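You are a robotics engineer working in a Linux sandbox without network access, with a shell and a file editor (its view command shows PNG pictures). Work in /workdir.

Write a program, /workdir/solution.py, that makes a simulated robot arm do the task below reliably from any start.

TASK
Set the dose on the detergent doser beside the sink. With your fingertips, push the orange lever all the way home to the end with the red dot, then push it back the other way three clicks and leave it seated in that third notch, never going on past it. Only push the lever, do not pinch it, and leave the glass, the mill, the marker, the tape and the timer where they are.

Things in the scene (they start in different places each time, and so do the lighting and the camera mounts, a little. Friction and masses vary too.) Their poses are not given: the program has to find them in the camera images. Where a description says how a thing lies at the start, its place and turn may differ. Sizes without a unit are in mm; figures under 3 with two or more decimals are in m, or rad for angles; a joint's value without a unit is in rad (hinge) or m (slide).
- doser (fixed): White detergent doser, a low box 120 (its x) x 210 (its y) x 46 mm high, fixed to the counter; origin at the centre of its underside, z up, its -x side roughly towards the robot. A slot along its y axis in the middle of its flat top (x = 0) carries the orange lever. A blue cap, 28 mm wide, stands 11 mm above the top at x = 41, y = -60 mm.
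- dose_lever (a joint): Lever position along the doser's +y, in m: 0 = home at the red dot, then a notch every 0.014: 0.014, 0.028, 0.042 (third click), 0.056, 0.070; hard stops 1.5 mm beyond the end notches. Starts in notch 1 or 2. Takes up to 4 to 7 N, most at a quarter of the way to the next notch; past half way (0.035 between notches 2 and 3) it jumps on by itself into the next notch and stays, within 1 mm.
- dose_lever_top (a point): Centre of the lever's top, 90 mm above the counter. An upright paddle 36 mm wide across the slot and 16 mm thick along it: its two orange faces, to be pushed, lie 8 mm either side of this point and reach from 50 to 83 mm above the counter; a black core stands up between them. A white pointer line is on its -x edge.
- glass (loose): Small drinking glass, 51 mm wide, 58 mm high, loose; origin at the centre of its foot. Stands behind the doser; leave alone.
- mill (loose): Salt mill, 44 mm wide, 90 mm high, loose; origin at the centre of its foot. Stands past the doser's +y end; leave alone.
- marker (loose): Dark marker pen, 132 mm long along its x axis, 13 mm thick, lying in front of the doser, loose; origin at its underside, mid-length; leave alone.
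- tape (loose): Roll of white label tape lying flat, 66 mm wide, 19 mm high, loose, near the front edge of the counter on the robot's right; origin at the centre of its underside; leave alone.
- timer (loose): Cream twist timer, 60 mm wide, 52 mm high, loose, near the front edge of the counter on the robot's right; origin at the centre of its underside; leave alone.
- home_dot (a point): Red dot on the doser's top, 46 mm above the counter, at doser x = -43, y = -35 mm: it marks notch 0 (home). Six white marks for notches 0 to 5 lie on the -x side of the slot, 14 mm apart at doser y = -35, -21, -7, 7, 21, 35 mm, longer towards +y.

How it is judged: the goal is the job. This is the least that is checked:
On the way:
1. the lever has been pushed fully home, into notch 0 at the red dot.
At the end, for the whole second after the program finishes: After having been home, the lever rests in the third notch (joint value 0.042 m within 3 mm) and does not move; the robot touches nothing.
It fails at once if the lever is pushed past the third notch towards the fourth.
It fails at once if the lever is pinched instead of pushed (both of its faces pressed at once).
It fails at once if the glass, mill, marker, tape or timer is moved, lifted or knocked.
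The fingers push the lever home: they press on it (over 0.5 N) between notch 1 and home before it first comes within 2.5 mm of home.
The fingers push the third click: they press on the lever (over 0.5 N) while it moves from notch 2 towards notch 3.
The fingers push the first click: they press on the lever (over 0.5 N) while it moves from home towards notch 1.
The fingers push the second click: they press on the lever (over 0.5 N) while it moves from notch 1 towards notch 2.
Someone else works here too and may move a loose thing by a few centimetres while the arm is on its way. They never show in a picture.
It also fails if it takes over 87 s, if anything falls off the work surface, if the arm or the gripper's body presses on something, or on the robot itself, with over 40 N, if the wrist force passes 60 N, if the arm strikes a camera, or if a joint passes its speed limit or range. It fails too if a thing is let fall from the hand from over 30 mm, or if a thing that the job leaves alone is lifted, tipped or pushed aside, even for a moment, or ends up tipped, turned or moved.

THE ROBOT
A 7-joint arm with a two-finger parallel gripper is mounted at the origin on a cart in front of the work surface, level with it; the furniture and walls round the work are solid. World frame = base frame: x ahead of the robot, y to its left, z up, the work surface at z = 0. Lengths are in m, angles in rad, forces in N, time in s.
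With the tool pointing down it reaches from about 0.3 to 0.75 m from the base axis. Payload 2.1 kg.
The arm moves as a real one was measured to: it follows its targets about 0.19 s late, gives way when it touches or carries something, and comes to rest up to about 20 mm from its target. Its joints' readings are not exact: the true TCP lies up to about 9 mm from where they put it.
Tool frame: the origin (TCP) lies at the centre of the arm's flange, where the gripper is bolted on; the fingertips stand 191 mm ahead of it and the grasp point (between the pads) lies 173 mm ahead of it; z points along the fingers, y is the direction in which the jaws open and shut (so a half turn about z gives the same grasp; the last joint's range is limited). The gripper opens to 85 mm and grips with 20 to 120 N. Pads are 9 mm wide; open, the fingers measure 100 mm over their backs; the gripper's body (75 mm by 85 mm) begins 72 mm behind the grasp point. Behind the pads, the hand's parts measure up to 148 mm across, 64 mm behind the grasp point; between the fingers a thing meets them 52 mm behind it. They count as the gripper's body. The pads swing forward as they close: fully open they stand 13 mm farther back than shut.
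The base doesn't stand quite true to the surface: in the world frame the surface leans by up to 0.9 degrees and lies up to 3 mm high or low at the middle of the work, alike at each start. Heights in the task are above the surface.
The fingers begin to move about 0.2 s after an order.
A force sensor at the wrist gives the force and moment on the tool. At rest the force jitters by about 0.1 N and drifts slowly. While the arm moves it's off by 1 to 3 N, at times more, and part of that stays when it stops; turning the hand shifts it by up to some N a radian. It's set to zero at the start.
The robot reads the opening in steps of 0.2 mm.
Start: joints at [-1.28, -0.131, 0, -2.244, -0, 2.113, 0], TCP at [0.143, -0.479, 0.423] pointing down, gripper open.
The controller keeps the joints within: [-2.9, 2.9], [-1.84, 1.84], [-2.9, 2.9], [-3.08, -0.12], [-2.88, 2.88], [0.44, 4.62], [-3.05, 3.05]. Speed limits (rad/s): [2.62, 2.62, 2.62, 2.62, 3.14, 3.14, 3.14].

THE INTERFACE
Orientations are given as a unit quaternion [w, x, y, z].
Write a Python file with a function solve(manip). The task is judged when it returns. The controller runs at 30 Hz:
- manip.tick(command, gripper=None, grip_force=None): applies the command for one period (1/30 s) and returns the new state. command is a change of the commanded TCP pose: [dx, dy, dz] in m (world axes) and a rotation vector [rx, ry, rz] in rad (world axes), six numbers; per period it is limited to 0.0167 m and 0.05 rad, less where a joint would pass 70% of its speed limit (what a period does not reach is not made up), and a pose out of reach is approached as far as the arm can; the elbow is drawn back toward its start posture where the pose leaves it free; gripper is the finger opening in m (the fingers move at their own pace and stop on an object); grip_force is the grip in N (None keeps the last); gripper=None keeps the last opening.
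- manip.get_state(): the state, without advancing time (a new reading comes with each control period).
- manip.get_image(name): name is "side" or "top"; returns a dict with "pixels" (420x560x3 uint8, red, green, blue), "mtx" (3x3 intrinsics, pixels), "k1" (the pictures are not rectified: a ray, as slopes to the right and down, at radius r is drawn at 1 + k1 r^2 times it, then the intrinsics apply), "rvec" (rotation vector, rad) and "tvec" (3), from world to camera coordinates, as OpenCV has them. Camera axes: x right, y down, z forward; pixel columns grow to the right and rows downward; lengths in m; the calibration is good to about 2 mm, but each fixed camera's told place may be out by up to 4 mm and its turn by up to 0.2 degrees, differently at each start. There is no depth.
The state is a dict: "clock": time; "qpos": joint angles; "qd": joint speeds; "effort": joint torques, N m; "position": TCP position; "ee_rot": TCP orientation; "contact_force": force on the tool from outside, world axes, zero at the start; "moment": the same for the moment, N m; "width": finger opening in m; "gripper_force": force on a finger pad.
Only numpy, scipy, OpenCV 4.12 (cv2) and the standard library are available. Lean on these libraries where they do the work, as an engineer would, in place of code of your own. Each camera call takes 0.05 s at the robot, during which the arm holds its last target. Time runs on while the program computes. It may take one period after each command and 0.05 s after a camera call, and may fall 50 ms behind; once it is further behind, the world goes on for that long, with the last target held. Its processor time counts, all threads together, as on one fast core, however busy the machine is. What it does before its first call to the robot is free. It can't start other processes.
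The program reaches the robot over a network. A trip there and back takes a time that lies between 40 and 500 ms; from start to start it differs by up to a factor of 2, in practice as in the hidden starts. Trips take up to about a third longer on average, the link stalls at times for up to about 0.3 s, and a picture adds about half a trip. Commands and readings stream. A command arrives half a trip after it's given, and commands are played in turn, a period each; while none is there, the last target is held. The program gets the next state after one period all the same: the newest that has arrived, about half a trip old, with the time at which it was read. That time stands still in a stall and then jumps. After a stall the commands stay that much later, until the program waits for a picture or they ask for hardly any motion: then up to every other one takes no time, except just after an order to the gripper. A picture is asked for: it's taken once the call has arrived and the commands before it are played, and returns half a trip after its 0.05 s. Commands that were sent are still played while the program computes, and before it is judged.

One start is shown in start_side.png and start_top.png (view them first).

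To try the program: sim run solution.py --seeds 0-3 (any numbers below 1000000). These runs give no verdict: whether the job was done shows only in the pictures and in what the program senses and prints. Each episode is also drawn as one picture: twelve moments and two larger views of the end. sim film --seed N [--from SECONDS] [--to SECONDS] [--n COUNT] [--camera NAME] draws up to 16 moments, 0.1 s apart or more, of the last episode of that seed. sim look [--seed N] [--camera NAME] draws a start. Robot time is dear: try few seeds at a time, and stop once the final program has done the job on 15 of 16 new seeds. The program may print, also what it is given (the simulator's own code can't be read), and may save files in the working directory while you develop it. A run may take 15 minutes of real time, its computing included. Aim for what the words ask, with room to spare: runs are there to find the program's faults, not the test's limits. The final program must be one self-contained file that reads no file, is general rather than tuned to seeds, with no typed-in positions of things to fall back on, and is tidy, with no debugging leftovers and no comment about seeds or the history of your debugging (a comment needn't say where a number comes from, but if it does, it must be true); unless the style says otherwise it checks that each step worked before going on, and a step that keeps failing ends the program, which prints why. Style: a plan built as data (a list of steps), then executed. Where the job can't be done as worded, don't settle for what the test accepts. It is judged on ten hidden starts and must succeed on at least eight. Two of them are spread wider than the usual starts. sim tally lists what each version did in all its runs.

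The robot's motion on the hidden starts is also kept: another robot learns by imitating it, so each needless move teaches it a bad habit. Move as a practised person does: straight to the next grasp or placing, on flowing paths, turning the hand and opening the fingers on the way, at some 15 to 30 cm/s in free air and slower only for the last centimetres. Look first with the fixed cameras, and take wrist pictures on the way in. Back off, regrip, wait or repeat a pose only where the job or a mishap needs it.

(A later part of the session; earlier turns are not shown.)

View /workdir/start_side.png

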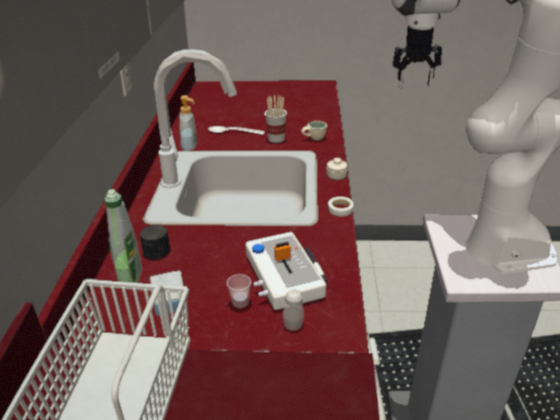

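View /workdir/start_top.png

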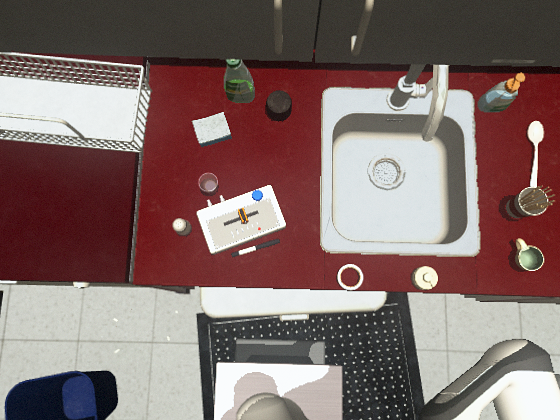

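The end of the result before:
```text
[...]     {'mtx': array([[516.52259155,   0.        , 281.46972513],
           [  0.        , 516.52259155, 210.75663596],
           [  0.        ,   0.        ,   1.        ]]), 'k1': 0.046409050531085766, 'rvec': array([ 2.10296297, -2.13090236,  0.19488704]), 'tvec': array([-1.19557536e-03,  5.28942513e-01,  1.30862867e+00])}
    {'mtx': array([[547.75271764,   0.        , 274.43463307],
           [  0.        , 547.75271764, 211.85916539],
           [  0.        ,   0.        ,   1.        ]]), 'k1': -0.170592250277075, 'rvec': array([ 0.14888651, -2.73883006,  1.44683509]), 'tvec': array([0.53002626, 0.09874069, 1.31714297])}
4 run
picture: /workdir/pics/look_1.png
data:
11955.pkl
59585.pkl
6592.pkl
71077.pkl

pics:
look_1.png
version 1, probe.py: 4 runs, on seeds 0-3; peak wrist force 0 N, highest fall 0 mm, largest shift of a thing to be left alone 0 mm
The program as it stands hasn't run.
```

```bash
cd /workdir; cat > zoom.py <<'E'
import pickle,glob,cv2,numpy as np
rows=[]
for f in ['6592','71077','59585','11955']:
    d=pickle.load(open(f'data/{f}.pkl','rb')); r=[]
    for n in ('top','side'):
        c=d[n]; im=c['pixels']
        R=cv2.Rodrigues(c['rvec'])[0]; print(n,-R.T@c['tvec'])
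        p=cv2.projectPoints(np.array([[.52,.08,.05]]),c['rvec'],c['tvec'],c['mtx'],np.array([c['k1'],0,0,0]))[0].ravel().astype(int)
        r.append(cv2.resize(im[p[1]-80:p[1]+80,p[0]-80:p[0]+80,::-1],None,fx=3,fy=3,interpolation=cv2.INTER_CUBIC))
    rows.append(np.vstack(r))
cv2.imwrite('pics/z.png',np.hstack(rows))
a=cv2.imread('start_top.png')[170:270,190:295];b=cv2.imread('start_side.png')[220:320,235:340]
cv2.imwrite('pics/z2.png',cv2.resize(np.hstack([a,b]),None,fx=8,fy=8,interpolation=cv2.INTER_NEAREST))
E
python3 zoom.py
```

View /workdir/pics/z.png

View /workdir/pics/z2.png

View /workdir/pics/look_1.png

```text
top [2.67625916e-01 9.76517723e-04 1.36633513e+00]
side [0.4280827  1.08658258 0.80560812]
top [ 0.26991459 -0.01045983  1.36343342]
side [0.44529947 1.09170865 0.82881981]
top [ 0.25407745 -0.01711228  1.38983679]
side [0.44989562 1.08544059 0.82359438]
top [ 0.26962163 -0.01764841  1.38538201]
side [0.42755308 1.08210293 0.81963087]
```

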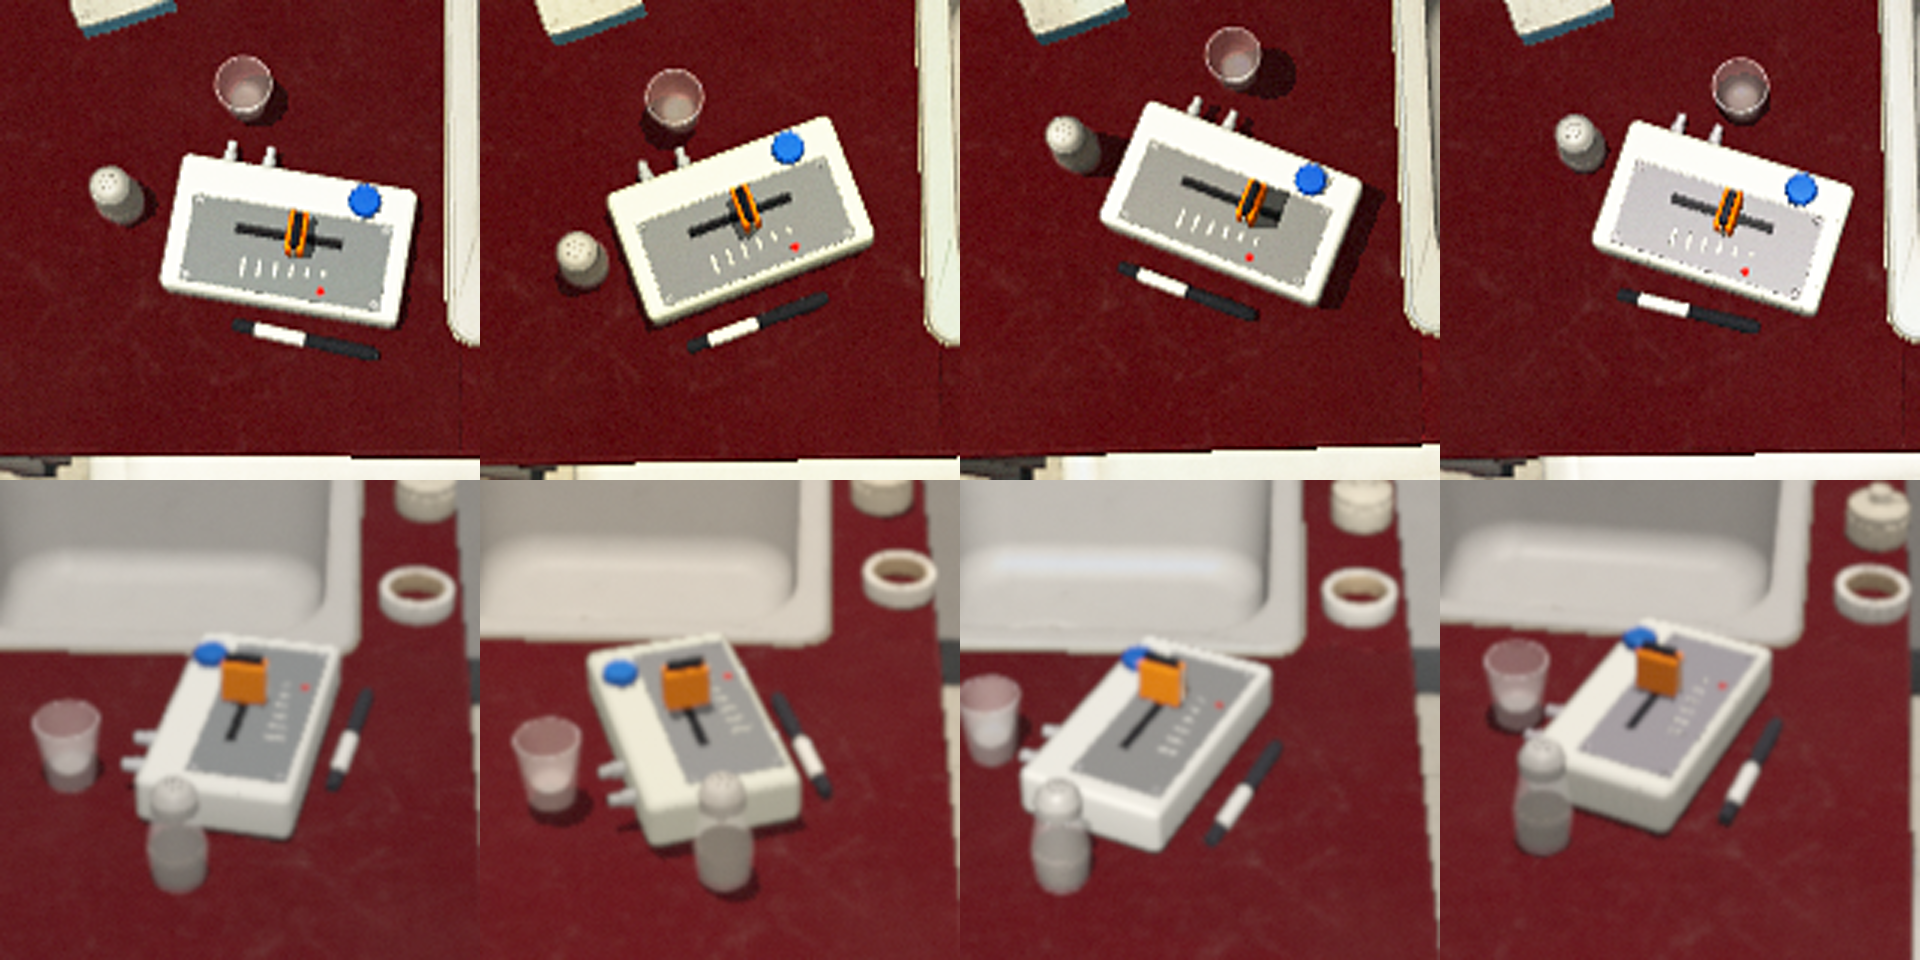

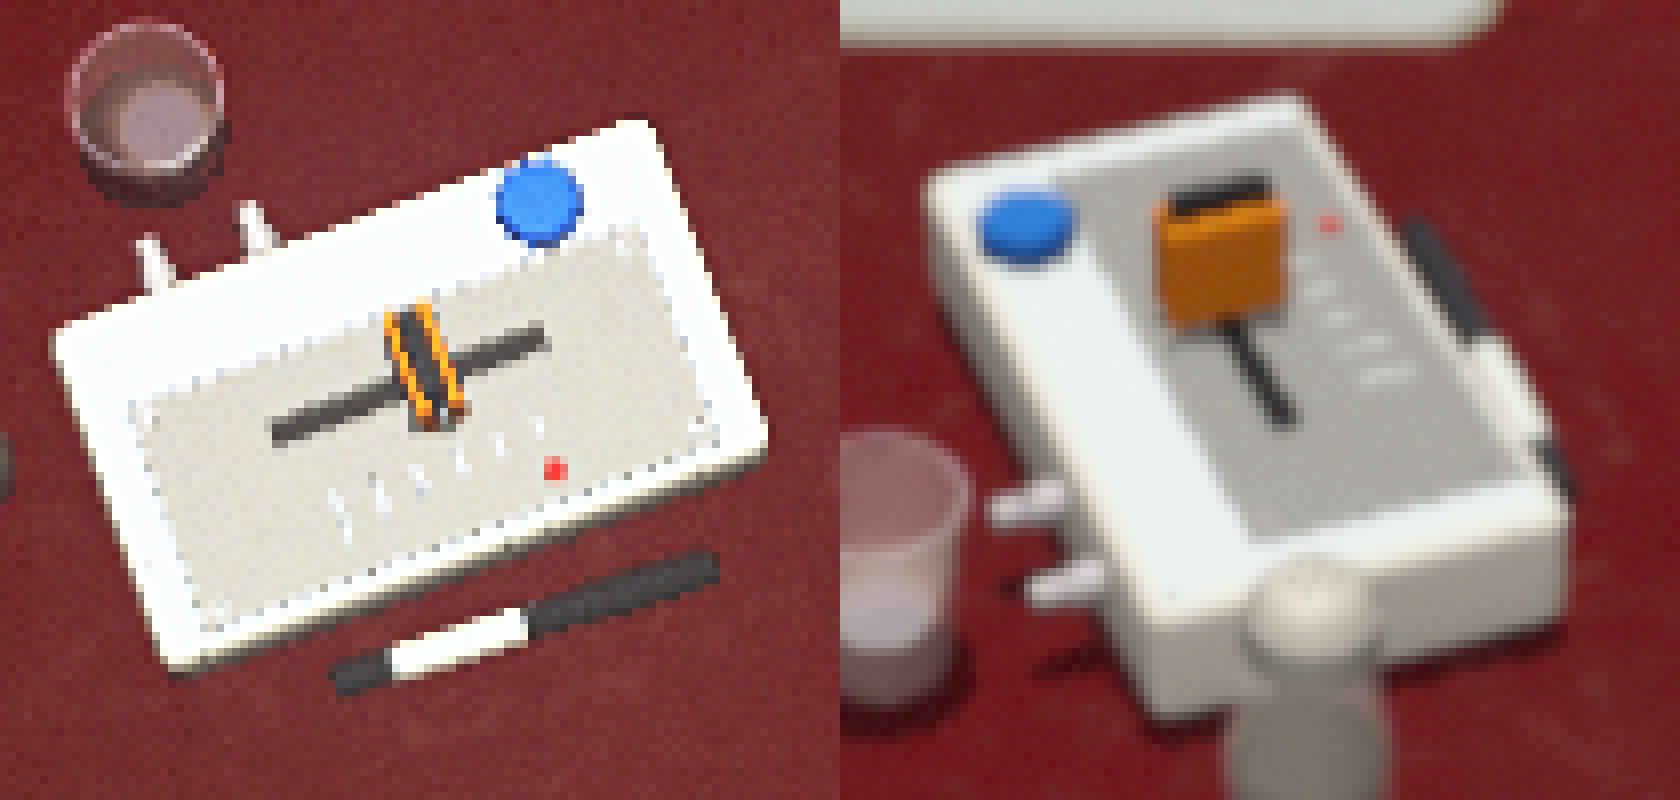

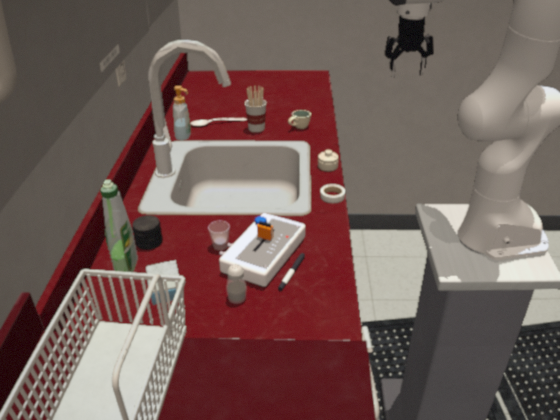

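```bash
cd /workdir; cat > vis.py <<'E'
import itertools
from dataclasses import dataclass

import cv2
import numpy as np
from scipy.interpolate import BPoly
from scipy.spatial.transform import Rotation

# The doser, in its own frame (m).
CAP = np.array([0.041, -0.060, 0.056])
DOT = np.array([-0.043, -0.035, 0.046])
HOME_Y = -0.035
PITCH = 0.014
LAST_NOTCH = 5
GOAL_NOTCH = 3
LEVER_HALF_WIDTH = 0.018
LEVER_HALF_THICKNESS = 0.008
FACE_BOTTOM, FACE_TOP = 0.050, 0.083


class StepFailed(Exception):
    """A step of the plan did not have the effect it should."""


# ---------------------------------------------------------------- seeing

class Picture:
    """One camera picture with its calibration."""

    def __init__(self, image):
        self.rgb = image["pixels"].astype(np.float32)
        self.mtx, self.rvec, self.tvec = (np.asarray(image[k], float) for k in ("mtx", "rvec", "tvec"))
        self.distortion = np.array([image["k1"], 0.0, 0.0, 0.0])

    def project(self, points):
        points = np.asarray(points, float).reshape(-1, 3)
        return cv2.projectPoints(points, self.rvec, self.tvec, self.mtx, self.distortion)[0][:, 0]

    def at_height(self, pixel, z):
        """The world point at height z that is drawn at this pixel."""
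        slopes = cv2.undistortPoints(np.array([[pixel]], float), self.mtx, self.distortion).ravel()
        to_world = cv2.Rodrigues(self.rvec)[0].T
        eye, ray = -to_world @ self.tvec, to_world @ np.append(slopes, 1.0)
        return eye + ray * (z - eye[2]) / ray[2]

    def blue(self):
        r, g, b = cv2.split(self.rgb)
        return (b - r > 0.45 * b) & (b - g > 0.15 * b) & (b > 70)

    def orange(self):
        r, g, b = cv2.split(self.rgb)
        return (r - b > 0.55 * r) & (g - b > 0.2 * r) & (r - g > 0.1 * r) & (r > 60)

    def red_specks(self):
        r, g, b = cv2.split(self.rgb)
        redness = np.maximum(r - g - 2 * np.abs(g - b), 0)
        return cv2.morphologyEx(redness, cv2.MORPH_TOPHAT, np.ones((7, 7), np.uint8)) > 55


def blobs(mask, least, most):
    """Centres of the mask's patches whose area in pixels lies in the given range."""
    _, _, stats, centres = cv2.connectedComponentsWithStats(mask.astype(np.uint8))
    areas = stats[1:, cv2.CC_STAT_AREA]
    return centres[1:][(areas >= least) & (areas <= most)]


@dataclass
class Doser:
    origin: np.ndarray
    turn: Rotation

    def to_world(self, point):
        return self.origin + self.turn.apply(point)

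    def to_local(self, point):
        return self.turn.apply(point - self.origin, inverse=True)


def find_doser(top):
    """The doser's pose and its lever's travel, from the cap, dot and lever that fit its layout best."""
    faces = cv2.morphologyEx(top.orange().astype(np.uint8), cv2.MORPH_CLOSE, np.ones((7, 7), np.uint8))
    levers = [top.at_height(p, FACE_TOP - 0.008) for p in blobs(faces, 35, 250)]
    caps = [top.at_height(p, CAP[2]) for p in blobs(top.blue(), 45, 220)]
    dots = [top.at_height(p, DOT[2]) for p in blobs(top.red_specks(), 3, 30)]
    model = (CAP - DOT)[:2]
    fits = []
    for cap, dot in itertools.product(caps, dots):
        seen = (cap - dot)[:2]
        stretch = abs(np.linalg.norm(seen) - np.linalg.norm(model))
        if stretch > 0.006:
            continue
        turn = Rotation.from_euler("z", np.arctan2(seen[1], seen[0]) - np.arctan2(model[1], model[0]))
        doser = Doser((cap + dot - turn.apply(CAP + DOT)) / 2, turn)
        for lever in levers:
            x, y, _ = doser.to_local(lever)
            if abs(x) < 0.007 and abs(y) < -HOME_Y + PITCH / 2:
                fits.append((stretch + abs(x), doser, y - HOME_Y))
    if not fits:
        raise StepFailed("the top camera shows no cap, dot and lever laid out like the doser's")
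    return min(fits, key=lambda fit: fit[0])[1:]


def lever_pixel(picture, doser, travel):
    """Where the middle of the lever's orange outline should be drawn at this travel."""
    y = HOME_Y + travel
    corners = list(itertools.product((-LEVER_HALF_WIDTH, LEVER_HALF_WIDTH),
                                     (y - LEVER_HALF_THICKNESS, y + LEVER_HALF_THICKNESS),
                                     (FACE_BOTTOM, FACE_TOP)))
    outline = cv2.convexHull(picture.project(doser.to_world(corners)).astype(np.float32))
    m = cv2.moments(outline)
    return np.array([m["m10"], m["m01"]]) / m["m00"]


def seen_lever_pixel(picture, doser):
    """The middle of the orange outline near the slot. The hull bridges a finger held before it."""
    near = np.zeros(picture.rgb.shape[:2], np.uint8)
    ends = [tuple(map(int, lever_pixel(picture, doser, travel))) for travel in (0.0, LAST_NOTCH * PITCH)]
    cv2.line(near, *ends, color=1, thickness=40)
    mask = cv2.morphologyEx(near * picture.orange(), cv2.MORPH_OPEN, np.ones((3, 1), np.uint8))
    if mask.sum() < 60:
        raise StepFailed("the side camera does not show the lever")
    m = cv2.moments(cv2.convexHull(cv2.findNonZero(mask)))
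    return np.array([m["m10"], m["m01"]]) / m["m00"]
E
cat > tv.py <<'E'
from vis import *
import pickle,glob,time
for f in sorted(glob.glob('data/*.pkl')):
    d=pickle.load(open(f,'rb'));t=time.process_time()
    top,side=Picture(d['top']),Picture(d['side'])
    D,tr=find_doser(top)
    n=round(tr/PITCH)
    a=seen_lever_pixel(side,D);b=lever_pixel(side,D,n*PITCH)
    print(f,D.origin.round(4),np.degrees(D.turn.as_rotvec()[2]).round(1),round(tr*1e3,1),(a-b).round(2),((side.at_height(a,.066)-side.at_height(b,.066))*1e3).round(1),len(blobs(top.red_specks(),3,30)),time.process_time()-t)
E
python3 tv.py
cat vis.py > exp1.py; cat >> exp1.py <<'E'
import pickle
def solve(manip):
    ims=[manip.get_image('top'),manip.get_image('side')]
    D,tr=find_doser(Picture(ims[0])); n=round(tr/PITCH)
    s=manip.get_state()
    R=Rotation.from_quat(np.roll(s['ee_rot'],-1)); P=s['position'].copy()
    Rg=D.turn*Rotation.from_matrix([[0,-1,0],[-1,0,0],[0,0,-1]])
    log=[]
    def tick(tip,r):
        nonlocal R,P,s
        p=D.to_world(tip)-r.apply([0,0,.191])
        s=manip.tick(np.r_[p-P,(r*R.inv()).as_rotvec()],gripper=0.0,grip_force=40); P=p;R=r
        rm=Rotation.from_quat(np.roll(s['ee_rot'],-1))
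        log.append(np.r_[s['clock'],tip,D.to_local(s['position']+rm.apply([0,0,.191])),D.turn.inv().apply(s['contact_force']),D.turn.inv().apply((rm*r.inv()).as_rotvec()),D.turn.inv().apply(s['moment']),s['qpos'],s['effort']])
    cur=D.to_local(P+R.apply([0,0,.191]))
    def go(g,T,lin=False):
        nonlocal cur
        a=cur.copy();r0=R;rv=(Rg*R.inv()).as_rotvec();N=int(T*30)
        for i in range(1,N+1):
            u=i/N
            if not lin:u=u**3*(10-15*u+6*u*u)
            cur=a+(np.array(g)-a)*u;tick(cur,Rotation.from_rotvec(rv*u)*r0)
    y=HOME_Y+n*PITCH+.0125+.025
    g=np.array([0,y,.125]);go(g,3.5);go(cur,1.)
    off=cur-log[-1][4:7];print(off)
    go(np.array([0,y,.066])+off,1);go(cur,1);ims.append(manip.get_image('side'))
    f0=log[-1][8]
    for i in range(200):
        go(cur+[0,-.02/30,0],1.01/30,True)
        if log[-1][8]-f0>12:break
    go(cur,.7);ims.append(manip.get_image('side'))
    yh=log[-1][5]
    go(np.array([0,yh+.008,.066])+off,.6);go(np.array([0,yh+.008,.12])+off,.7);go(np.array([0,yh-.045,.12])+off,.8);go(np.array([0,yh-.045,.066])+off,.8);go(cur,.7)
    ims.append(manip.get_image('side'))
    for i in range(300):
        go(cur+[0,.012/30,0],1.01/30,True)
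        if log[-1][5]>yh-.025+.0015+.034:break
    go(cur,1);ims.append(manip.get_image('side'))
    go(cur+[0,-.02,0],.5);go(cur+[0,0,.07],.7);go(cur,.5);ims.append(manip.get_image('side'))
    pickle.dump((np.array(log),ims,D.origin,D.turn),open('/workdir/exp1.pkl','wb'))
E
sim run exp1.py --seeds 0
```

```text
data/11955.pkl [0.5462 0.0439 0.    ] -18.9 27.7 [-0.    0.17] [-0.1  0.7  0. ] 52 0.024374450000000047
data/59585.pkl [0.5603 0.0548 0.    ] -23.9 13.5 [-1.32  3.64] [ 2.1 14.7  0. ] 69 0.017108829999999964
data/6592.pkl [0.5278 0.041  0.    ] -10.0 27.1 [1.49 3.31] [-4.5 13.4  0. ] 67 0.013001880000000021
data/71077.pkl [0.5437 0.0665 0.    ] 20.2 28.2 [-1.26 -0.99] [ 3.2 -3.8  0. ] 68 0.010028459999999906
seed 0: ran (27.26 s)
  peaks (forces smoothed over 0.04 s; joint_speed as a share of its limit): {'wrist_N': 13.98, 'joint_speed': 0.34}
  printed:
    [0.00559846 0.005246   0.00300588]
seed 0 drawn, picture: /workdir/pics/film_5_0.png
1 run
```

View /workdir/pics/film_5_0.png

```bash
cd /workdir; cat > a1.py <<'E'
from vis import *
import pickle
L,ims,o,t=pickle.load(open('exp1.pkl','rb'));D=Doser(o,t)
np.set_printoptions(suppress=True,linewidth=200,precision=1,floatmode='fixed')
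for r in L[::5]: print('%.2f'%r[0],r[1:4]*1e3,r[4:7]*1e3,r[7:10],r[10:13]*1e3)
out=[]
for im in ims[1:]:
    P=Picture(im);a=seen_lever_pixel(P,D);print(a, lever_pixel(P,D,0), lever_pixel(P,D,.042))
    p=P.project(D.to_world([0,0,.08]))[0].astype(int)
    c=im['pixels'].copy();m=c.copy();m[P.orange()]=(0,255,0)
    out.append(np.vstack([cv2.resize(k[p[1]-60:p[1]+30,p[0]-40:p[0]+40,::-1],None,fx=4,fy=4,interpolation=cv2.INTER_CUBIC) for k in (c,m)]))
cv2.imwrite('pics/z.png',np.hstack(out))
E
python3 a1.py
```

View /workdir/pics/z.png

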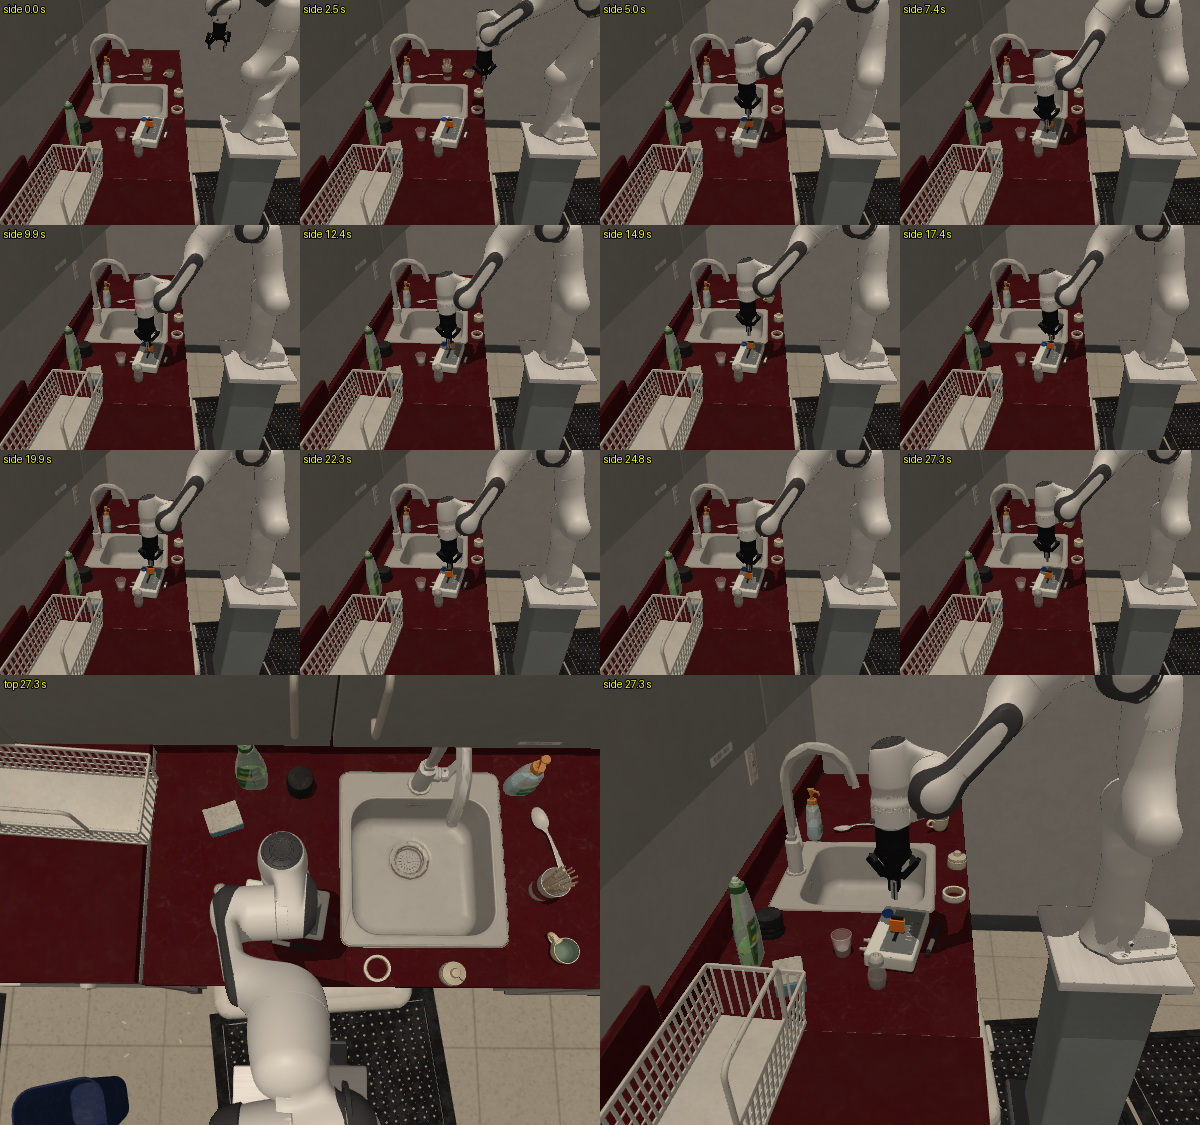

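```text
0.42 [-288.3 -578.4  229.8] [-288.3 -578.4  229.8] [-0.1 -0.0 -0.0] [-0.0 -0.0 -0.0]
0.58 [-287.8 -577.3  229.6] [-288.3 -578.4  229.8] [-0.1  0.1 -0.1] [0.0 0.0 0.8]
0.75 [-285.5 -572.4  228.8] [-288.3 -578.4  229.8] [ 0.1 -0.1 -0.0] [0.0 0.0 4.5]
0.92 [-280.3 -561.5  226.9] [-288.4 -578.0  229.4] [-0.1 -0.2 -0.3] [ 0.9  0.4 13.2]
1.08 [-271.6 -543.1  223.7] [-286.9 -574.5  226.8] [-0.6  0.1  0.4] [ 6.1  3.0 32.3]
1.25 [-259.2 -516.9  219.2] [-281.6 -564.7  222.0] [-0.7 -0.7  0.1] [15.4  8.8 48.9]
1.42 [-243.1 -482.9  213.4] [-270.7 -546.3  217.8] [-0.7 -0.7 -0.8] [19.9 13.2 62.5]
1.58 [-223.7 -441.9  206.3] [-255.2 -518.4  213.6] [-0.4  0.2  0.7] [22.2 13.7 74.4]
1.75 [-201.5 -395.0  198.2] [-236.3 -482.0  208.4] [-0.2  0.4 -0.1] [23.8 13.6 84.9]
1.92 [-177.3 -343.9  189.4] [-214.7 -438.1  201.8] [ 1.4 -0.4  0.8] [25.0 13.7 93.2]
2.08 [-151.9 -290.2  180.2] [-191.3 -388.1  194.1] [ 0.4 -0.6  0.1] [24.5 14.5 99.3]
2.25 [-126.2 -236.0  170.9] [-167.4 -334.4  185.8] [ 1.6 -0.3  1.3] [ 21.2  15.6 102.3]
2.42 [-101.1 -183.1  161.8] [-143.8 -279.6  177.4] [ 1.9  0.1 -0.3] [ 14.2  16.1 101.8]
2.58 [ -77.7 -133.5  153.2] [-122.9 -226.5  171.1] [ 1.4 -0.4  0.6] [-1.4 12.8 98.0]
2.75 [-56.5 -88.8 145.5] [-105.3 -176.4  162.2] [ 2.2  1.2 -1.8] [-17.9   7.4  90.6]
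2.92 [-38.4 -50.5 138.9] [ -86.0 -127.4  154.3] [ 3.3  0.0 -0.6] [-15.8   1.2  78.1]
3.08 [-23.7 -19.6 133.6] [-66.7 -86.1 147.7] [2.8 1.4 0.6] [-19.3   0.2  67.8]
3.25 [-12.8   3.5 129.6] [-49.1 -50.7 141.3] [ 2.7 -0.6  0.2] [-19.5   1.1  57.0]
3.42 [ -5.5  18.8 127.0] [-34.6 -20.8 135.5] [ 1.6 -0.9  0.4] [-15.1   3.5  45.9]
3.58 [ -1.6  27.1 125.6] [-23.4   3.1 130.7] [ 2.9 -0.4 -0.3] [-7.9  4.7 35.2]
3.75 [ -0.2  30.2 125.1] [-15.3  17.9 127.0] [ 2.9 -0.3 -0.6] [-1.2  5.5 25.4]
3.92 [  0.0  30.5 125.0] [-10.4  25.5 124.6] [ 3.0 -0.4 -0.8] [ 3.7  6.7 18.4]
4.08 [  0.0  30.5 125.0] [ -8.0  27.7 123.5] [ 2.8 -0.8 -0.2] [ 4.7  7.0 16.1]
4.25 [  0.0  30.5 125.0] [ -7.1  27.2 123.3] [ 2.9 -0.7  0.0] [ 1.7  6.1 15.7]
4.42 [  0.0  30.5 125.0] [ -6.6  26.6 122.9] [ 2.5 -0.5 -0.3] [-1.5  5.6 15.6]
4.58 [  0.0  30.5 125.0] [ -6.3  26.1 122.5] [ 2.9 -0.6 -0.3] [-4.5  5.2 15.7]
4.75 [  0.0  30.5 125.0] [ -5.9  25.6 122.2] [ 2.7 -0.9  0.1] [-7.4  4.8 15.8]
4.92 [  0.0  30.5 125.0] [ -5.5  25.2 121.9] [ 2.8 -0.5 -0.1] [-10.1   4.2  15.9]
5.08 [  0.3  30.8 121.8] [ -5.2  24.7 121.7] [ 2.7 -0.7 -0.3] [-12.7   3.7  16.0]
5.25 [  1.5  31.9 110.4] [ -5.1  24.2 121.4] [ 2.7 -1.2 -0.2] [-15.2   3.5  16.0]
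5.42 [ 3.1 33.4 93.5] [ -5.6  24.1 119.5] [ 2.5 -0.5 -0.3] [-17.5   5.8  16.6]
5.58 [ 4.7 34.9 78.1] [ -4.8  26.2 110.6] [ 2.4 -0.8  0.8] [-13.6   7.7  18.1]
5.75 [ 5.5 35.6 70.1] [-3.6 29.2 93.8] [ 3.2 -1.2  0.4] [-5.4 11.9 17.4]
5.92 [ 5.6 35.7 69.0] [-3.4 31.4 76.8] [ 3.4 -1.0 -0.0] [ 0.7 17.5 15.3]
6.08 [ 5.6 35.7 69.0] [-3.7 32.0 67.6] [ 2.8 -0.2 -0.9] [ 1.6 20.7 15.2]
6.25 [ 5.6 35.7 69.0] [-3.2 31.8 66.5] [ 2.6 -0.8 -0.1] [-1.0 19.4 15.9]
6.42 [ 5.6 35.7 69.0] [-2.4 31.6 66.7] [ 2.7 -0.5 -0.4] [-3.7 17.7 16.5]
6.58 [ 5.6 35.7 69.0] [-2.1 31.1 66.6] [ 2.8 -0.7 -0.1] [-6.5 16.8 16.8]
6.75 [ 5.6 35.7 69.0] [-1.8 30.6 66.5] [ 2.9 -0.4 -0.0] [-9.2 15.9 17.3]
7.14 [ 5.6 35.1 69.0] [-1.3 29.7 66.2] [ 2.7 -0.5 -0.0] [-14.6  14.0  18.1]
7.31 [ 5.6 31.7 69.0] [-1.3 29.7 66.2] [ 2.8 -0.4 -0.4] [-15.3  13.9  18.3]
7.47 [ 5.6 28.4 69.0] [-0.9 28.4 66.1] [ 2.7 -0.3 -0.4] [-16.4  13.6  16.3]
7.64 [ 5.6 25.1 69.0] [-0.0 25.4 65.9] [ 2.8 -0.5 -0.4] [-17.7  13.6   9.9]
7.81 [ 5.6 21.7 69.0] [ 0.8 22.2 65.7] [ 3.1 -0.3 -0.5] [-18.7  13.7   2.7]
7.97 [ 5.6 18.4 69.0] [ 1.6 19.5 65.6] [ 2.6 -0.8 -0.4] [-19.6  13.7  -3.6]
8.14 [ 5.6 15.1 69.0] [ 2.4 16.6 65.5] [ 2.7 -0.8 -0.2] [-20.5  13.6 -10.0]
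8.31 [ 5.6 11.7 69.0] [ 3.1 13.7 65.3] [ 2.8 -0.8 -0.2] [-20.8  14.0 -12.8]
8.47 [ 5.6  8.4 69.0] [ 3.9 10.6 65.2] [ 2.8 -0.8 -0.1] [-20.8  14.4 -13.4]
8.64 [ 5.6  5.1 69.0] [ 4.7  7.4 65.1] [ 2.8 -0.8 -0.4] [-20.8  14.7 -13.6]
8.81 [ 5.6  1.7 69.0] [ 4.7  7.2 65.1] [2.3 1.0 0.6] [-18.0  15.8 -12.9]
8.97 [ 5.6 -1.6 69.0] [ 4.7  7.1 65.0] [1.7 1.8 1.6] [-15.8  16.6 -11.8]
9.14 [ 5.6 -4.9 69.0] [ 4.8  6.7 65.1] [1.0 3.3 2.0] [-13.5  17.3 -11.2]
9.31 [ 5.6 -8.3 69.0] [ 4.8  6.2 65.1] [1.2 4.1 1.6] [-11.1  17.8 -10.2]
9.47 [  5.6 -11.6  69.0] [ 4.8  5.8 65.2] [1.3 5.5 1.6] [-8.6 17.8 -9.1]
9.64 [  5.6 -14.9  69.0] [ 4.7  5.3 65.1] [1.5 6.4 1.4] [-6.1 17.3 -8.0]
9.81 [  5.6 -18.3  69.0] [ 4.8  4.7 65.2] [1.1 7.5 1.3] [-3.6 16.7 -7.2]
9.97 [  5.6 -21.6  69.0] [ 4.8  3.9 65.2] [0.7 8.6 1.3] [-1.3 16.2 -6.2]
10.14 [  5.6 -24.9  69.0] [ 4.9  2.6 65.3] [1.1 9.5 1.1] [ 0.2 15.8 -5.3]
10.31 [  5.6 -28.3  69.0] [ 4.9 -3.4 65.0] [1.5 1.8 1.6] [-2.1 16.6 -7.5]
10.47 [  5.6 -31.6  69.0] [ 5.0 -9.4 65.1] [1.9 7.4 1.0] [-3.0 16.3 -8.1]
10.64 [  5.6 -34.9  69.0] [ 5.0 -9.7 65.1] [1.4 8.0 1.1] [-3.0 16.0 -6.0]
10.81 [  5.6 -38.3  69.0] [  5.0 -10.6  65.1] [1.2 8.8 1.2] [-1.9 15.9 -4.6]
10.97 [  5.6 -41.6  69.0] [  5.0 -12.6  65.0] [1.6 7.9 1.1] [-1.6 15.8 -3.7]
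11.14 [  5.6 -44.9  69.0] [  5.3 -22.5  64.9] [-0.4  7.6  1.7] [-5.0 16.6 -8.4]
11.31 [  5.6 -48.3  69.0] [  5.2 -22.5  65.0] [1.4 8.2 0.7] [-2.3 15.9 -6.3]
11.47 [  5.6 -51.6  69.0] [  5.2 -22.6  65.0] [1.5 9.3 0.5] [-2.2 15.7 -4.0]
11.64 [  5.6 -54.9  69.0] [  5.1 -22.7  65.0] [ 1.3 10.4  1.0] [-0.7 15.2 -2.3]
11.81 [  5.6 -57.6  69.0] [  5.2 -22.8  65.0] [ 1.4 11.9  0.6] [ 1.7 14.7 -0.9]
11.97 [  5.6 -57.6  69.0] [  5.1 -22.9  65.0] [ 1.7 13.0  0.4] [ 4.3 14.4  0.1]
12.14 [  5.6 -57.6  69.0] [  5.1 -22.8  65.0] [ 1.5 13.3  0.4] [ 5.8 14.2  0.7]
12.31 [  5.6 -57.6  69.0] [  5.1 -22.8  65.0] [ 1.4 13.3  0.6] [ 5.9 14.1  0.8]
12.47 [  5.6 -57.6  69.0] [  5.1 -22.8  65.0] [ 1.4 13.3  0.6] [ 5.9 14.1  0.9]
12.87 [  5.6 -51.1  69.0] [  5.1 -22.8  65.0] [ 1.5 13.2  0.5] [ 5.9 14.2  0.8]
13.03 [  5.6 -28.6  69.0] [  5.2 -22.8  65.1] [ 1.5 13.3  0.5] [ 5.9 14.0  0.9]
13.20 [  5.6 -11.2  69.0] [  5.0 -22.1  65.1] [2.7 5.5 0.2] [ 6.0 14.1  2.1]
13.37 [ 5.6 -9.5 69.4] [  4.6 -20.1  65.1] [ 2.9 -0.9 -0.4] [ 6.0 14.1  5.8]
13.53 [ 5.6 -9.5 80.3] [  3.2 -14.1  65.0] [ 2.4  0.1 -0.8] [ 5.8 14.2 10.6]
13.70 [  5.6  -9.5 103.1] [  2.6 -11.0  65.3] [ 2.9 -0.7 -0.7] [ 5.9 13.8 12.7]
13.87 [  5.6  -9.5 120.3] [  5.7 -10.2  72.5] [ 2.2 -0.9 -1.0] [ 7.8  4.3 13.0]
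14.03 [  5.6  -9.6 123.0] [ 8.1 -9.7 93.0] [ 2.2 -0.4  0.2] [ 8.6 -0.2 13.4]
14.20 [  5.6 -15.0 123.0] [  8.9  -9.5 112.8] [ 2.8 -0.4  0.8] [ 9.7 -6.9 13.7]
14.37 [  5.6 -31.9 123.0] [  8.6  -9.7 118.4] [ 2.7 -0.5  0.2] [10.0 -8.9 13.8]
14.53 [  5.6 -51.4 123.0] [  9.0 -13.9 118.3] [3.1 0.4 0.2] [ 8.8 -7.2  6.1]
14.70 [  5.6 -61.7 123.0] [ 10.9 -28.7 117.4] [ 3.0 -0.1 -0.5] [  5.6  -5.7 -12.8]
14.87 [  5.6 -62.5 122.7] [ 12.2 -48.8 115.6] [ 2.7 -1.7 -1.2] [  2.7  -2.1 -20.0]
15.03 [  5.6 -62.5 114.8] [ 12.5 -59.3 115.2] [ 3.1 -1.5 -0.2] [  1.6  -0.7 -22.5]
15.20 [  5.6 -62.5  96.0] [ 11.6 -60.0 114.7] [ 3.2 -0.6  0.2] [  1.4   0.8 -22.6]
15.37 [  5.6 -62.5  77.2] [  6.3 -60.8 110.0] [ 3.3 -0.8  0.2] [ -0.0  10.2 -22.6]
15.53 [  5.6 -62.5  69.3] [  2.6 -61.5  96.5] [ 2.7 -1.1  0.1] [ -1.0  11.4 -22.7]
15.70 [  5.6 -62.5  69.0] [  0.9 -62.1  77.9] [ 3.1 -0.8 -0.4] [ -3.0  14.7 -22.8]
15.87 [  5.6 -62.5  69.0] [  0.5 -62.4  67.4] [ 3.2 -0.4 -0.9] [ -4.5  18.6 -22.8]
16.03 [  5.6 -62.5  69.0] [  0.8 -62.4  66.5] [ 3.1 -0.8 -0.0] [ -4.5  18.0 -22.8]
16.20 [  5.6 -62.5  69.0] [  0.9 -62.4  66.5] [ 3.0 -0.8 -0.2] [ -4.4  17.5 -22.8]
16.58 [  5.6 -61.7  69.0] [  0.9 -62.4  66.6] [ 3.0 -0.6 -0.0] [ -4.5  17.5 -22.7]
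16.75 [  5.6 -59.7  69.0] [  0.9 -62.4  66.5] [ 2.8 -0.5 -0.1] [ -4.5  17.6 -22.8]
16.92 [  5.6 -57.7  69.0] [  0.9 -62.0  66.6] [ 3.0 -0.8 -0.2] [ -4.3  17.5 -22.0]
17.08 [  5.6 -55.7  69.0] [  0.7 -60.5  66.5] [ 3.2 -0.9  0.3] [ -3.8  17.5 -19.4]
17.25 [  5.6 -53.7  69.0] [  0.4 -58.7  66.5] [ 2.7 -0.9 -0.1] [ -3.3  17.6 -16.3]
17.42 [  5.6 -51.7  69.0] [  0.2 -57.1  66.5] [ 2.9 -1.1 -0.7] [ -2.7  17.5 -13.4]
17.58 [  5.6 -49.7  69.0] [  0.0 -55.6  66.5] [ 2.9 -0.9 -0.5] [ -2.2  17.7 -10.7]
17.75 [  5.6 -47.7  69.0] [ -0.0 -54.6  66.6] [ 3.0 -1.7 -0.5] [-1.8 17.3 -9.0]
17.92 [  5.6 -45.7  69.0] [ -0.1 -54.3  66.6] [ 3.1 -2.2 -0.4] [-1.7 17.3 -8.6]
18.08 [  5.6 -43.7  69.0] [ -0.1 -54.1  66.6] [ 3.4 -2.8 -0.6] [-2.0 17.2 -7.6]
18.25 [  5.6 -41.7  69.0] [ -0.1 -53.9  66.6] [ 3.2 -3.7 -0.4] [-2.6 17.1 -5.8]
18.42 [  5.6 -39.7  69.0] [ -0.1 -53.7  66.6] [ 3.4 -4.2 -0.4] [-3.3 16.7 -4.1]
18.58 [  5.6 -37.7  69.0] [ -0.0 -53.4  66.6] [ 3.6 -4.8 -0.2] [-4.0 16.4 -2.2]
18.75 [  5.6 -35.7  69.0] [ -0.0 -53.1  66.7] [ 3.7 -5.4 -0.3] [-4.6 16.1 -0.3]
18.92 [  5.6 -33.7  69.0] [ -0.0 -52.8  66.6] [ 3.9 -6.0 -0.5] [-5.5 15.9  1.7]
19.08 [  5.6 -31.7  69.0] [ -0.0 -52.5  66.7] [ 4.0 -6.8 -0.8] [-6.4 15.7  3.8]
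19.25 [  5.6 -29.7  69.0] [ -0.0 -52.2  66.7] [ 4.1 -7.3 -0.9] [-7.2 15.4  5.8]
19.42 [  5.6 -27.7  69.0] [  0.0 -51.9  66.8] [ 4.4 -8.1 -1.3] [-8.2 15.1  7.0]
19.58 [  5.6 -25.7  69.0] [ -0.0 -51.6  66.8] [ 4.7 -8.5 -1.7] [-9.5 14.8  6.8]
19.75 [  5.6 -23.7  69.0] [ -0.0 -51.1  66.8] [ 4.4 -9.4 -1.5] [-10.7  14.5   6.6]
19.92 [  5.6 -21.7  69.0] [ -0.0 -50.6  66.8] [  4.5 -10.0  -1.4] [-11.9  14.3   6.4]
20.08 [  5.6 -19.7  69.0] [ -0.0 -49.9  66.8] [  4.2 -10.2  -1.5] [-12.8  14.0   6.0]
20.25 [  5.6 -17.7  69.0] [ -0.0 -48.2  66.9] [ 4.1 -9.1 -1.5] [-13.0  13.7   6.0]
20.42 [  5.6 -15.7  69.0] [ -0.2 -39.4  67.1] [ 5.5 -7.1 -2.7] [-11.9  12.4  10.7]
20.58 [  5.6 -13.7  69.0] [ -0.0 -37.3  67.0] [ 3.6 -8.2 -0.5] [-12.2  11.9  10.4]
20.75 [  5.6 -11.7  69.0] [ -0.0 -37.3  67.0] [ 3.6 -8.5 -0.5] [-12.2  11.8   9.6]
20.92 [ 5.6 -9.7 69.0] [ -0.1 -37.1  67.0] [ 3.4 -9.2 -0.7] [-12.2  11.9   8.4]
21.08 [ 5.6 -7.7 69.0] [ -0.1 -36.5  67.0] [  3.9 -10.1  -0.8] [-12.2  11.8   7.4]
21.25 [ 5.6 -5.7 69.0] [ -0.1 -35.7  67.0] [  3.9 -10.3  -0.5] [-12.4  11.6   6.6]
21.42 [ 5.6 -3.7 69.0] [ -0.1 -33.9  67.1] [ 3.5 -8.5 -0.6] [-12.4  11.3   6.7]
21.58 [ 5.6 -1.7 69.0] [ -0.3 -24.8  67.1] [ 4.1 -7.6 -1.5] [-11.6  10.0  11.5]
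21.75 [ 5.6  0.3 69.0] [ -0.1 -23.2  67.1] [ 2.9 -7.9 -0.2] [-11.7   9.5  10.9]
21.92 [ 5.6  2.3 69.0] [ -0.1 -23.2  67.1] [ 2.8 -8.5  0.3] [-11.7   9.5  10.1]
22.08 [ 5.6  4.3 69.0] [ -0.2 -22.9  67.1] [ 3.1 -9.3  0.1] [-11.8   9.6   9.0]
22.25 [ 5.6  6.3 69.0] [ -0.2 -22.3  67.1] [  2.9 -10.1  -0.2] [-11.8   9.4   8.0]
22.42 [ 5.6  8.3 69.0] [ -0.2 -21.5  67.1] [  2.9 -10.3  -0.0] [-11.8   9.3   7.3]
22.58 [ 5.6 10.3 69.0] [ -0.2 -19.5  67.1] [ 2.8 -8.5 -0.3] [-11.7   8.9   7.5]
22.75 [ 5.6 12.3 69.0] [ -0.4 -10.2  67.2] [ 3.6 -8.6  0.4] [-11.0   7.4  12.0]
22.92 [ 5.6 12.3 69.0] [-0.2 -9.1 67.2] [ 2.4 -8.1  0.7] [-11.1   6.9  11.4]
23.08 [ 5.6 12.3 69.0] [-0.2 -9.1 67.2] [ 2.2 -8.2  0.6] [-11.1   6.9  11.1]
23.25 [ 5.6 12.3 69.0] [-0.2 -9.1 67.2] [ 2.4 -8.3  0.7] [-11.1   7.0  11.0]
23.42 [ 5.6 12.3 69.0] [-0.3 -9.0 67.2] [ 2.2 -8.2  0.7] [-11.1   7.0  11.2]
23.58 [ 5.6 12.3 69.0] [-0.3 -9.0 67.2] [ 2.4 -8.2  0.5] [-11.1   7.0  11.1]
23.75 [ 5.6 12.3 69.0] [-0.2 -9.1 67.2] [ 2.1 -8.2  0.6] [-11.1   7.0  11.1]
24.14 [ 5.6  8.1 69.0] [-0.2 -9.0 67.2] [ 2.3 -8.4  0.6] [-11.1   6.9  11.1]
24.31 [ 5.6 -3.5 69.0] [-0.2 -9.1 67.2] [ 2.2 -8.2  0.6] [-11.1   7.0  11.0]
24.48 [ 5.6 -7.7 69.0] [-0.1 -9.6 67.2] [ 1.8 -3.7 -0.3] [-11.3   7.0  10.1]
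24.64 [ 5.6 -7.7 75.4] [  0.2 -10.7  67.2] [ 1.6 -1.8 -0.2] [-11.7   6.9   8.1]
24.81 [  5.6  -7.7 100.9] [  0.3 -11.3  67.1] [ 1.6 -1.5 -0.3] [-11.9   6.9   7.2]
24.98 [  5.6  -7.7 128.9] [  1.8 -10.9  69.5] [ 2.3 -1.6 -2.1] [-11.3   4.4   7.0]
25.14 [  5.6  -7.7 138.9] [ 6.9 -9.8 89.8] [ 2.8 -1.6 -0.6] [-10.4  -0.3   6.5]
25.31 [  5.6  -7.7 139.0] [ 10.2  -9.2 120.3] [ 3.1 -1.0  1.2] [-8.6 -8.2  5.8]
25.48 [  5.6  -7.7 139.0] [  9.7  -9.3 135.2] [ 3.0 -0.5  0.4] [ -7.2 -14.3   5.7]
25.64 [  5.6  -7.7 139.0] [  9.1  -9.5 135.9] [ 2.8 -0.5 -0.5] [ -7.6 -12.7   5.6]
[272.6 234.7] [274.0 224.8] [269.6 234.8]
[277.6 235.2] [274.0 224.8] [269.6 234.8]
[276.9 229.5] [274.0 224.8] [269.6 234.8]
[275.5 228.1] [274.0 224.8] [269.6 234.8]
[271.2 238.7] [274.0 224.8] [269.6 234.8]
[271.4 238.0] [274.0 224.8] [269.6 234.8]
```

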